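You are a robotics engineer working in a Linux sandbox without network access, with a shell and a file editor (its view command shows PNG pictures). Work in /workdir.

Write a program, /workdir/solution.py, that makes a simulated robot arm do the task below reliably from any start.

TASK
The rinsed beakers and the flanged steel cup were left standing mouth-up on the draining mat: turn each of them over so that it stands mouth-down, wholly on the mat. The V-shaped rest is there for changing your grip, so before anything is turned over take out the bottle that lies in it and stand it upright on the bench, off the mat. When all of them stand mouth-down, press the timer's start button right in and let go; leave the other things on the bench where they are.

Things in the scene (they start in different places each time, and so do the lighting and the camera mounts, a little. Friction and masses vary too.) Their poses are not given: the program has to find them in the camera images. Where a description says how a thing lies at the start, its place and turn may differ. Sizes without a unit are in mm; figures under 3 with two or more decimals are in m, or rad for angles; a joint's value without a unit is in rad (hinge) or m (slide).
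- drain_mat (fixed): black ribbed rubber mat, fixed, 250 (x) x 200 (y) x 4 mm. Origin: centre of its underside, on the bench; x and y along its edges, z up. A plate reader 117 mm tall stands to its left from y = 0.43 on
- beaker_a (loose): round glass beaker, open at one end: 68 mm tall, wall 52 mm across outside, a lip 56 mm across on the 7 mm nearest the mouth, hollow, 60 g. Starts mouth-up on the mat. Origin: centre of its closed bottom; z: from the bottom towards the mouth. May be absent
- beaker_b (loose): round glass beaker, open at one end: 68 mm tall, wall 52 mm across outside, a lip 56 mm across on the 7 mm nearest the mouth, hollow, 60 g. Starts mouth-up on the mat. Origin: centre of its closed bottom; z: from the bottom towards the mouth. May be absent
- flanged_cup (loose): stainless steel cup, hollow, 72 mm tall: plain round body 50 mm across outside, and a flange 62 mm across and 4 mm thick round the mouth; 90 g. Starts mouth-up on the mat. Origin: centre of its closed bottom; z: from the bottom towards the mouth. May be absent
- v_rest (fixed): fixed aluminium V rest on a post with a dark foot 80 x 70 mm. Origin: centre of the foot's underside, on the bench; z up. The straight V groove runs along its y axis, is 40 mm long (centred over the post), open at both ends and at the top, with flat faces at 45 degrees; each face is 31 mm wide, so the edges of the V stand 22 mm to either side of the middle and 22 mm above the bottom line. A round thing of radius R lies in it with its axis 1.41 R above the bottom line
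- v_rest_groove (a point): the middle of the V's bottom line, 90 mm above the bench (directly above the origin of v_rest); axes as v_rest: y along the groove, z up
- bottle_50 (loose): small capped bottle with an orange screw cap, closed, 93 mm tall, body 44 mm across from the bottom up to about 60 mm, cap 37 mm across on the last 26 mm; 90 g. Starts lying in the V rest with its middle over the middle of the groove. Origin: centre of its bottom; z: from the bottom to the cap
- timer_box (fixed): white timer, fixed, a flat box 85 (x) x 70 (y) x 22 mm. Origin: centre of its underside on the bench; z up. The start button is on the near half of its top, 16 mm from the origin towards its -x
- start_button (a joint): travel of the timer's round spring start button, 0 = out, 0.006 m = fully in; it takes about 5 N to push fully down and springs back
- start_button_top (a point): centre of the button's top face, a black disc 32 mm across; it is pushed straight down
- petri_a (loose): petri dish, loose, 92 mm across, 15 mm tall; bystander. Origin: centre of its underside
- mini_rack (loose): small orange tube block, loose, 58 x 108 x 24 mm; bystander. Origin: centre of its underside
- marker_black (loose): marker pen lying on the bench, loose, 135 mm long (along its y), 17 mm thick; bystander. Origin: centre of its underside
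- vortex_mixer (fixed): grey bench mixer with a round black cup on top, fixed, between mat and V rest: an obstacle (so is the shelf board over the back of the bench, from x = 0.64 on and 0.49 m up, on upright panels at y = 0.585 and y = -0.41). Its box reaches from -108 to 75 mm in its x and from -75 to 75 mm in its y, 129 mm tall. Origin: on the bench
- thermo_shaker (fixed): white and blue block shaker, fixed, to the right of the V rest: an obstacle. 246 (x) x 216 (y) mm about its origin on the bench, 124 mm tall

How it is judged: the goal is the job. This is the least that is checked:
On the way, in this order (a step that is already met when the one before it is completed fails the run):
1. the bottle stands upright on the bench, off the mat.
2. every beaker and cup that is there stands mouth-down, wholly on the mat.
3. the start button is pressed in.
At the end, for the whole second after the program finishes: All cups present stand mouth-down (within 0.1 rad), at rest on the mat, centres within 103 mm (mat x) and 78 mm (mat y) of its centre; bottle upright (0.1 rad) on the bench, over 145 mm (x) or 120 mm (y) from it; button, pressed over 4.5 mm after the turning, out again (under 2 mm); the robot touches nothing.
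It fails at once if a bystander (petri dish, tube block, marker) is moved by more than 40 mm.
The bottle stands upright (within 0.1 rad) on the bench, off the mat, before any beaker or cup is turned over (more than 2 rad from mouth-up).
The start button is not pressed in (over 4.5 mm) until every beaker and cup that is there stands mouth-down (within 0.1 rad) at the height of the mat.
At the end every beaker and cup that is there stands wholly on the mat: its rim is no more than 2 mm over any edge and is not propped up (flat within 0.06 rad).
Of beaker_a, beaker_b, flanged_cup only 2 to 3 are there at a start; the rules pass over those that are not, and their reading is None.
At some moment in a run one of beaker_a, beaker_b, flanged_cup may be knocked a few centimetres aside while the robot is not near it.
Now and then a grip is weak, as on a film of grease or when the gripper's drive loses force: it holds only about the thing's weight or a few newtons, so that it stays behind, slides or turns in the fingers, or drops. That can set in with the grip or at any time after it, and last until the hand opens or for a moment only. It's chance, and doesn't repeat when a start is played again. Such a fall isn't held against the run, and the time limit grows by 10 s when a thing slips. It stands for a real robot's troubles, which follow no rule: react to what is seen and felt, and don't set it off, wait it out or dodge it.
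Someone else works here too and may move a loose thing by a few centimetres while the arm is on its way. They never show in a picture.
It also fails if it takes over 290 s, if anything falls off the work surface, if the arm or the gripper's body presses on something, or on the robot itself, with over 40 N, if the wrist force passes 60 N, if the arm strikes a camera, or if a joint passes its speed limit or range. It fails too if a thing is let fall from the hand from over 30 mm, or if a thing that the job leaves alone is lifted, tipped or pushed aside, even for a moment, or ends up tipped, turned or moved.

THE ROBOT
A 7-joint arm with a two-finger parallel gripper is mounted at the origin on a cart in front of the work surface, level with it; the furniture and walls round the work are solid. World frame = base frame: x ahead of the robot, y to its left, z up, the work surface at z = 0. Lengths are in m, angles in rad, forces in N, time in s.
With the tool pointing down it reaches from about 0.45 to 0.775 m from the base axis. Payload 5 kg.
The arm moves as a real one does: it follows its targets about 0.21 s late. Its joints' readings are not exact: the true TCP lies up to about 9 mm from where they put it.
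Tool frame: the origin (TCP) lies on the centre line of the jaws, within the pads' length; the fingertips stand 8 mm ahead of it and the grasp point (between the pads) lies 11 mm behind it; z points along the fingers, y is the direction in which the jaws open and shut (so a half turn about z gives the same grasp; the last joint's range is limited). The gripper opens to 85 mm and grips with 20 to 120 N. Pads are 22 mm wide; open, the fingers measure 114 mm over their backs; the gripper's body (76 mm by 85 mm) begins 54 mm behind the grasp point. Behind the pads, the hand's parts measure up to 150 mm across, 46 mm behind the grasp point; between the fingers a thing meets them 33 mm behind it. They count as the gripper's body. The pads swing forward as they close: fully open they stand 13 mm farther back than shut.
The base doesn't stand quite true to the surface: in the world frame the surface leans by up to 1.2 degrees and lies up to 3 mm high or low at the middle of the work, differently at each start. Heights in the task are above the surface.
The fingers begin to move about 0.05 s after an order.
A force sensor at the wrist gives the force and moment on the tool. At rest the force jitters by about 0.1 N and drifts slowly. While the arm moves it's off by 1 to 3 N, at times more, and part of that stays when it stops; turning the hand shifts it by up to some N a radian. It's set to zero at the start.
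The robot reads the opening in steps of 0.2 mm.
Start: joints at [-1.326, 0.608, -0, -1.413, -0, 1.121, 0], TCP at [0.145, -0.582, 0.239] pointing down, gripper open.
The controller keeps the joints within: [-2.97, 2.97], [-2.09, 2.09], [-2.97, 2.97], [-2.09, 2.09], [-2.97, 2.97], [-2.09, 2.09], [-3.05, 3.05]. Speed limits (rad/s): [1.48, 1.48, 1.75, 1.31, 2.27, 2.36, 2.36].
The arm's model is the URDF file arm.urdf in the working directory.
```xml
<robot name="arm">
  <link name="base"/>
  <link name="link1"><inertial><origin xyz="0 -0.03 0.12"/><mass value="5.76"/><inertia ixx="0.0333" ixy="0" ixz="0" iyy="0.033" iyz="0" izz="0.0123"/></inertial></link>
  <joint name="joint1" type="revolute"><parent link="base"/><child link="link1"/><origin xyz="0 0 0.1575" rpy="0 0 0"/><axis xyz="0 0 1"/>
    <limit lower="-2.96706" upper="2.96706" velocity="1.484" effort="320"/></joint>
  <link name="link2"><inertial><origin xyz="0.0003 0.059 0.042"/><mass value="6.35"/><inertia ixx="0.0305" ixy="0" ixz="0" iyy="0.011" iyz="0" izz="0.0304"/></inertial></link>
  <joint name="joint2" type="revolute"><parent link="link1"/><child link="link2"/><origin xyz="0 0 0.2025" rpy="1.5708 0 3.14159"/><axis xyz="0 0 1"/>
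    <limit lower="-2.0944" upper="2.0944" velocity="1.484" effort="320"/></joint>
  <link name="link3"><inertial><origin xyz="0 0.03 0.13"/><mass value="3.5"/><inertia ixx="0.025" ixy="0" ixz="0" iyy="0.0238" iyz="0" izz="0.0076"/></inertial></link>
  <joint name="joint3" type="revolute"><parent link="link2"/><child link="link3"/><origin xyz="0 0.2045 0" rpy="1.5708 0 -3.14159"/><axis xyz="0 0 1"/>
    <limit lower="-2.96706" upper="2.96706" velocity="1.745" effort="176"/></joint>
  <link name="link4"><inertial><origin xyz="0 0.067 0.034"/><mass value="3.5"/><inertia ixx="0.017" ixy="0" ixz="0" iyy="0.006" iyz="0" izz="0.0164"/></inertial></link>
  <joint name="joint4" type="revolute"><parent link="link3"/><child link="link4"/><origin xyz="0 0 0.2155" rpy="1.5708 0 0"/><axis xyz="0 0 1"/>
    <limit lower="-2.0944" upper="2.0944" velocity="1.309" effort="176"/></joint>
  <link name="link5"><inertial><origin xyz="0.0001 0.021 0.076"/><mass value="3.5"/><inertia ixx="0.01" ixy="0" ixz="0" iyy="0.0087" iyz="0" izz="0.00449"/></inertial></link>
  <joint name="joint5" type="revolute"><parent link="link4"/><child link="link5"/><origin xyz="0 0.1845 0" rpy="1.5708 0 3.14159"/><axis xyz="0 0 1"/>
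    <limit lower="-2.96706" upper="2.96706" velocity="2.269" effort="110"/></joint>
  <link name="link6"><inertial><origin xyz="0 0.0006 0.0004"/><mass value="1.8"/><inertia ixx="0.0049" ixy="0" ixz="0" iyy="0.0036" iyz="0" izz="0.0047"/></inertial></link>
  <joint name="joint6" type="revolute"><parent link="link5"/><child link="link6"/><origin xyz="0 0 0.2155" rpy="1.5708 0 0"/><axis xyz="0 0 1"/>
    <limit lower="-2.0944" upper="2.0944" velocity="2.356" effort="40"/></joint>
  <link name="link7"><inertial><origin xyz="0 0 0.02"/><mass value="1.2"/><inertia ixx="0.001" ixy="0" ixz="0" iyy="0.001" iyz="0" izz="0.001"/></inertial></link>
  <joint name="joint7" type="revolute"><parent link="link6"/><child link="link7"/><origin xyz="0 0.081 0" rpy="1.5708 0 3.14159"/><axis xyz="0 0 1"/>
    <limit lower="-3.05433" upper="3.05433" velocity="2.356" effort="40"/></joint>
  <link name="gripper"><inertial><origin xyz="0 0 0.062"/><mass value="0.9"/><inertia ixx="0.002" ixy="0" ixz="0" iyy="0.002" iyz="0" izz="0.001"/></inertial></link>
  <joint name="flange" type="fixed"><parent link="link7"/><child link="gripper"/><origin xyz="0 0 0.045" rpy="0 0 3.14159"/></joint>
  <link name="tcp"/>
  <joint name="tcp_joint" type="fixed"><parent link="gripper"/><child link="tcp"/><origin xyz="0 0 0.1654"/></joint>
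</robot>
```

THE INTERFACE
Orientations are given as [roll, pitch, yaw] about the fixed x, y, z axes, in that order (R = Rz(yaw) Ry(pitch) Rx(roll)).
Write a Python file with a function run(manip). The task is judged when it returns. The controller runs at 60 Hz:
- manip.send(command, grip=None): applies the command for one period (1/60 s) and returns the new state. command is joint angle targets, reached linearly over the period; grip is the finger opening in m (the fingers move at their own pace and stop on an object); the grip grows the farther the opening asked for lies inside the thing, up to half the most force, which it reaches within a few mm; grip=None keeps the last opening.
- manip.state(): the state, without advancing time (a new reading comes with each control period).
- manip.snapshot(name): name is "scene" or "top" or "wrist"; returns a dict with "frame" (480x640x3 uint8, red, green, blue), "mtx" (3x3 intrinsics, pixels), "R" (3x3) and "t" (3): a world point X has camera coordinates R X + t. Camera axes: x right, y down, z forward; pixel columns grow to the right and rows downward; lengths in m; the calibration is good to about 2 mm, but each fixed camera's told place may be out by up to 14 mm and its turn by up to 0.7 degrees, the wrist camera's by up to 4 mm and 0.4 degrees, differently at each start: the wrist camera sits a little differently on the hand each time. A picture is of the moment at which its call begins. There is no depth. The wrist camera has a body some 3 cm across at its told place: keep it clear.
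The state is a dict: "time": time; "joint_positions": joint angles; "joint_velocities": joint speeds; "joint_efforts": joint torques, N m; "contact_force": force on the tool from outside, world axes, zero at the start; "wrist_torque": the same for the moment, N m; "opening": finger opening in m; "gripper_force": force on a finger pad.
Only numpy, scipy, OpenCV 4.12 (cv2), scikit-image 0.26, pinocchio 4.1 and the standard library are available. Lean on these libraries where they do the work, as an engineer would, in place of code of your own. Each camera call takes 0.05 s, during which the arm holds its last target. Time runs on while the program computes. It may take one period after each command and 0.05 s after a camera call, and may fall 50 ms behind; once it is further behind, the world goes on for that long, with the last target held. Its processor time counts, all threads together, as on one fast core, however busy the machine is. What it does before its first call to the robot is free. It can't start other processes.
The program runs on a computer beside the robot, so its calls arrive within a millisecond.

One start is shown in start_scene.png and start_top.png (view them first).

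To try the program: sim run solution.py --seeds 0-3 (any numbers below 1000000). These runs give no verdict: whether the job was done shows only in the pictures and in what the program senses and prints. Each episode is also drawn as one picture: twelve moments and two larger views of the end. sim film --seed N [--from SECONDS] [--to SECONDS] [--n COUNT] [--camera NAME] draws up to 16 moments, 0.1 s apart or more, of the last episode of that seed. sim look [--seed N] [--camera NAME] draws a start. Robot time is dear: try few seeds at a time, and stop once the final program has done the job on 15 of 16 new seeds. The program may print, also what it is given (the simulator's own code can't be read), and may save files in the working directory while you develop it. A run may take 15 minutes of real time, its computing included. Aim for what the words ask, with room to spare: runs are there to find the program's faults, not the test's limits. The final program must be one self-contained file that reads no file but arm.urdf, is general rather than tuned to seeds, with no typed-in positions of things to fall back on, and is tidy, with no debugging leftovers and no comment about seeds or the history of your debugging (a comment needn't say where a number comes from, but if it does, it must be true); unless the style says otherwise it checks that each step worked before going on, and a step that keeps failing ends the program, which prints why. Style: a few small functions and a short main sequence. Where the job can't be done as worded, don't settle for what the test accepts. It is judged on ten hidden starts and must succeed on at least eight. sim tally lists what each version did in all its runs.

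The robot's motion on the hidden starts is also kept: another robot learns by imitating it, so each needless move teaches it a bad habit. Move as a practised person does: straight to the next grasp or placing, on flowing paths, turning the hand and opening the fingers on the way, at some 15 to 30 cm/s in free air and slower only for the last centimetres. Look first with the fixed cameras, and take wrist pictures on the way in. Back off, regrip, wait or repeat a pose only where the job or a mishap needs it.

View /workdir/start_scene.png

View /workdir/start_top.png

```bash
cd /workdir; ls -la; sim --help; sim run --help; sim look --help; sim film --help; nproc; python -V; python -c "import matplotlib; print(matplotlib.__version__)"
```

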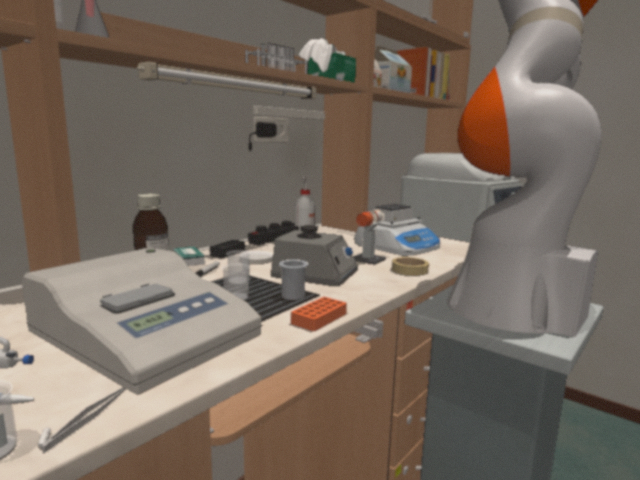

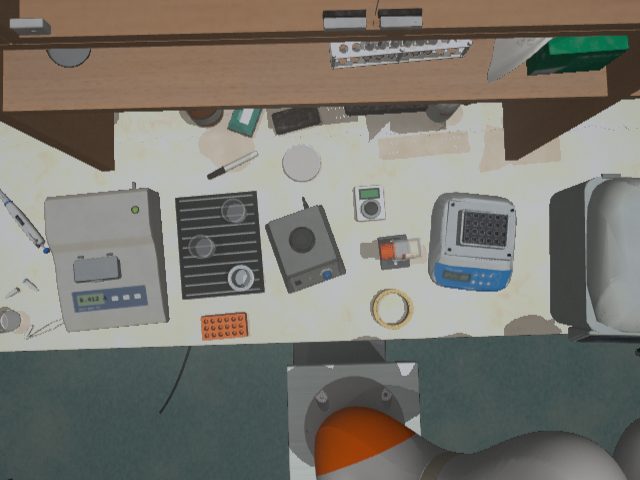

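```text
total 828
drwxr-xr-x  3 agent agent   4096 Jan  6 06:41 .
drwxr-xr-x 23 root  root    4096 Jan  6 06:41 ..
-rw-r--r--  1 agent agent   3293 Jan  1  1970 arm.urdf
drwxr-xr-x  2 agent agent   4096 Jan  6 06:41 pics
-rw-r--r--  1 agent agent 448239 Jan  1  1970 start_scene.png
-rw-r--r--  1 agent agent 376865 Jan  1  1970 start_top.png
usage: sim [-h] {run,look,film,tally} ...

positional arguments:
  {run,look,film,tally}

options:
  -h, --help            show this help message and exit
usage: sim run [-h] [--seeds SEEDS] [--film] program

positional arguments:
  program

options:
  -h, --help     show this help message and exit
  --seeds SEEDS
  --film
usage: sim look [-h] [--seed SEED] [--camera CAMERA]

options:
  -h, --help       show this help message and exit
  --seed SEED
  --camera CAMERA
usage: sim film [-h] [--seed SEED] [--from START] [--to STOP] [--n N]
                [--camera CAMERA]

options:
  -h, --help       show this help message and exit
  --seed SEED
  --from START
  --to STOP
  --n N
  --camera CAMERA
4
Python 3.13.15
Traceback (most recent call last):
  File "<string>", line 1, in <module>
    import matplotlib; print(matplotlib.__version__)
    ^^^^^^^^^^^^^^^^^
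ModuleNotFoundError: No module named 'matplotlib'
```

```bash
cd /workdir; mkdir -p data; cat > grab.py <<'E'
import numpy as np, pickle, os, glob
def run(manip):
    d={n:manip.snapshot(n) for n in ("scene","top","wrist")}
    d['state']=manip.state()
    k=len(glob.glob('/workdir/data/s*.pkl'))
    import time
    h=abs(hash(d['top']['t'].tobytes()))%100000
    pickle.dump(d,open(f'/workdir/data/s_{time.time():.3f}.pkl','wb'))
    np.set_printoptions(precision=4,suppress=True)
    for n in ("scene","top","wrist"):
        print(n,d[n]['mtx'].ravel(),-d[n]['R'].T@d[n]['t'],d[n]['R'].ravel())
    print(d['state'])
E
time sim run grab.py --seeds 0-3; ls data pics; sim tally
```

```text
seed 0: ran (1.45 s)
  peaks (forces smoothed over 0.04 s; joint_speed as a share of its limit): {'wrist_N': 0.04, 'joint_speed': 0.0}
  printed:
    scene [445.8833   0.     320.8123   0.     445.8833 240.1712   0.       0.
       1.    ] [-0.262   0.9142  0.341 ] [-0.7863 -0.6169 -0.0326 -0.1102  0.1921 -0.9752  0.6079 -0.7632 -0.219 ]
    top [576.9321   0.     323.548    0.     576.9321 238.2154   0.       0.
       1.    ] [0.3781 0.0706 1.4145] [-0.003  -0.9999 -0.0101 -0.9975  0.0037 -0.0706  0.0706  0.0099 -0.9975]
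    wrist [521.7016   0.     314.9545   0.     521.7016 239.2815   0.       0.
       1.    ] [ 0.1474 -0.6564  0.3741] [-0.9702 -0.2424  0.0008 -0.232   0.9294  0.2872 -0.0703  0.2784 -0.9579]
    {'time': 0.15, 'joint_positions': array([-1.326 ,  0.6078, -0.    , -1.4132,  0.    ,  1.1206, -0.    ]), 'joint_velocities': array([ 0.001 ,  0.0012, -0.0014,  0.0007,  0.0029, -0.0001,  0.0001]), 'joint_efforts': array([ -0.1357, -57.9145,  -0.465 ,  23.9806,  -0.6751,   0.0094,
            -0.0525]), 'contact_force': array([-0.0204,  0.085 , -0.0689]), 'wrist_torque': array([ 0.0034, -0.0054, -0.0018]), 'gripper_force': 0.0, 'opening': 0.085462}
seed 1: ran (1.45 s)
  peaks (forces smoothed over 0.04 s; joint_speed as a share of its limit): {'wrist_N': 0.04, 'joint_speed': 0.0}
  printed:
    scene [445.8833   0.     320.8123   0.     445.8833 240.1712   0.       0.
       1.    ] [-0.237   0.9391  0.3341] [-0.7641 -0.645   0.0057 -0.147   0.1656 -0.9752  0.6281 -0.746  -0.2214]
    top [576.9321   0.     323.548    0.     576.9321 238.2154   0.       0.
       1.    ] [0.3907 0.0802 1.402 ] [-0.019  -0.9998  0.0018 -0.9994  0.0189 -0.0306  0.0306 -0.0024 -0.9995]
    wrist [521.7016   0.     314.9545   0.     521.7016 239.2815   0.       0.
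       1.    ] [ 0.1474 -0.6564  0.3741] [-0.9702 -0.2424  0.0008 -0.232   0.9294  0.2872 -0.0703  0.2784 -0.9579]
    {'time': 0.15, 'joint_positions': array([-1.326 ,  0.6078, -0.    , -1.4132, -0.    ,  1.1206, -0.    ]), 'joint_velocities': array([-0.0018,  0.0004, -0.0017, -0.0029, -0.0014, -0.0013,  0.0008]), 'joint_efforts': array([  0.8861, -58.1835,   0.0815,  23.8979,  -0.5979,   0.0547,
            -0.0101]), 'contact_force': array([0.0753, 0.007 , 0.0336]), 'wrist_torque': array([-0.0004, -0.0034, -0.0053]), 'gripper_force': 0.0, 'opening': 0.085462}
seed 2: ran (1.45 s)
  peaks (forces smoothed over 0.04 s; joint_speed as a share of its limit): {'wrist_N': 0.02, 'joint_speed': 0.0}
  printed:
    scene [445.8833   0.     320.8123   0.     445.8833 240.1712   0.       0.
       1.    ] [-0.2705  0.9195  0.338 ] [-0.772  -0.6356 -0.0127 -0.1351  0.1835 -0.9737  0.6212 -0.7499 -0.2275]
    top [576.9321   0.     323.548    0.     576.9321 238.2154   0.       0.
       1.    ] [0.3558 0.0474 1.4376] [-0.0306 -0.9993 -0.021  -0.9967  0.0321 -0.0752  0.0758  0.0186 -0.9969]
    wrist [521.7016   0.     314.9545   0.     521.7016 239.2815   0.       0.
       1.    ] [ 0.1474 -0.6564  0.3741] [-0.9702 -0.2424  0.0008 -0.232   0.9294  0.2872 -0.0703  0.2784 -0.9579]
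    {'time': 0.15, 'joint_positions': array([-1.326 ,  0.6078,  0.    , -1.4132, -0.    ,  1.1205, -0.    ]), 'joint_velocities': array([ 0.0018, -0.001 ,  0.0018, -0.0008, -0.0008,  0.002 ,  0.0028]), 'joint_efforts': array([ -0.398 , -57.9067,  -0.5858,  23.9991,  -0.5894,  -0.0046,
            -0.    ]), 'contact_force': array([-0.0543,  0.0108,  0.0203]), 'wrist_torque': array([ 0.0058, -0.0037, -0.007 ]), 'gripper_force': 0.0, 'opening': 0.085462}
seed 3: ran (1.45 s)
  peaks (forces smoothed over 0.04 s; joint_speed as a share of its limit): {'wrist_N': 0.04, 'joint_speed': 0.0}
  printed:
    scene [445.8833   0.     320.8123   0.     445.8833 240.1712   0.       0.
       1.    ] [-0.2637  0.9357  0.3225] [-0.764  -0.6452  0.0046 -0.1271  0.1436 -0.9814  0.6326 -0.7504 -0.1917]
    top [576.9321   0.     323.548    0.     576.9321 238.2154   0.       0.
       1.    ] [0.3467 0.0592 1.4276] [-0.0122 -0.9999 -0.0047 -0.9971  0.0125 -0.0744  0.0745  0.0038 -0.9972]
    wrist [521.7016   0.     314.9545   0.     521.7016 239.2815   0.       0.
       1.    ] [ 0.1474 -0.6564  0.3741] [-0.9702 -0.2424  0.0008 -0.232   0.9294  0.2872 -0.0703  0.2784 -0.9579]
    {'time': 0.15, 'joint_positions': array([-1.326 ,  0.6078,  0.    , -1.4132,  0.    ,  1.1206, -0.    ]), 'joint_velocities': array([ 0.0008,  0.0016,  0.0008, -0.    ,  0.0005,  0.0014, -0.0018]), 'joint_efforts': array([ -1.1371, -58.2342,  -0.8985,  23.84  ,  -0.6436,  -0.0074,
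            -0.0386]), 'contact_force': array([ 0.0408, -0.0313, -0.0635]), 'wrist_torque': array([-0.0039, -0.01  ,  0.0055]), 'gripper_force': 0.0, 'opening': 0.085462}
4 run
data:
s_1799217707.794.pkl
s_1799217707.999.pkl
s_1799217708.095.pkl
s_1799217708.116.pkl

pics:
version 1, grab.py: 4 runs, on seeds 0-3; peak wrist force 0 N, highest fall 0 mm, largest shift of a thing to be left alone 0 mm
The program as it stands hasn't run.

real	0m9.780s
user	0m0.029s
sys	0m0.004s
```

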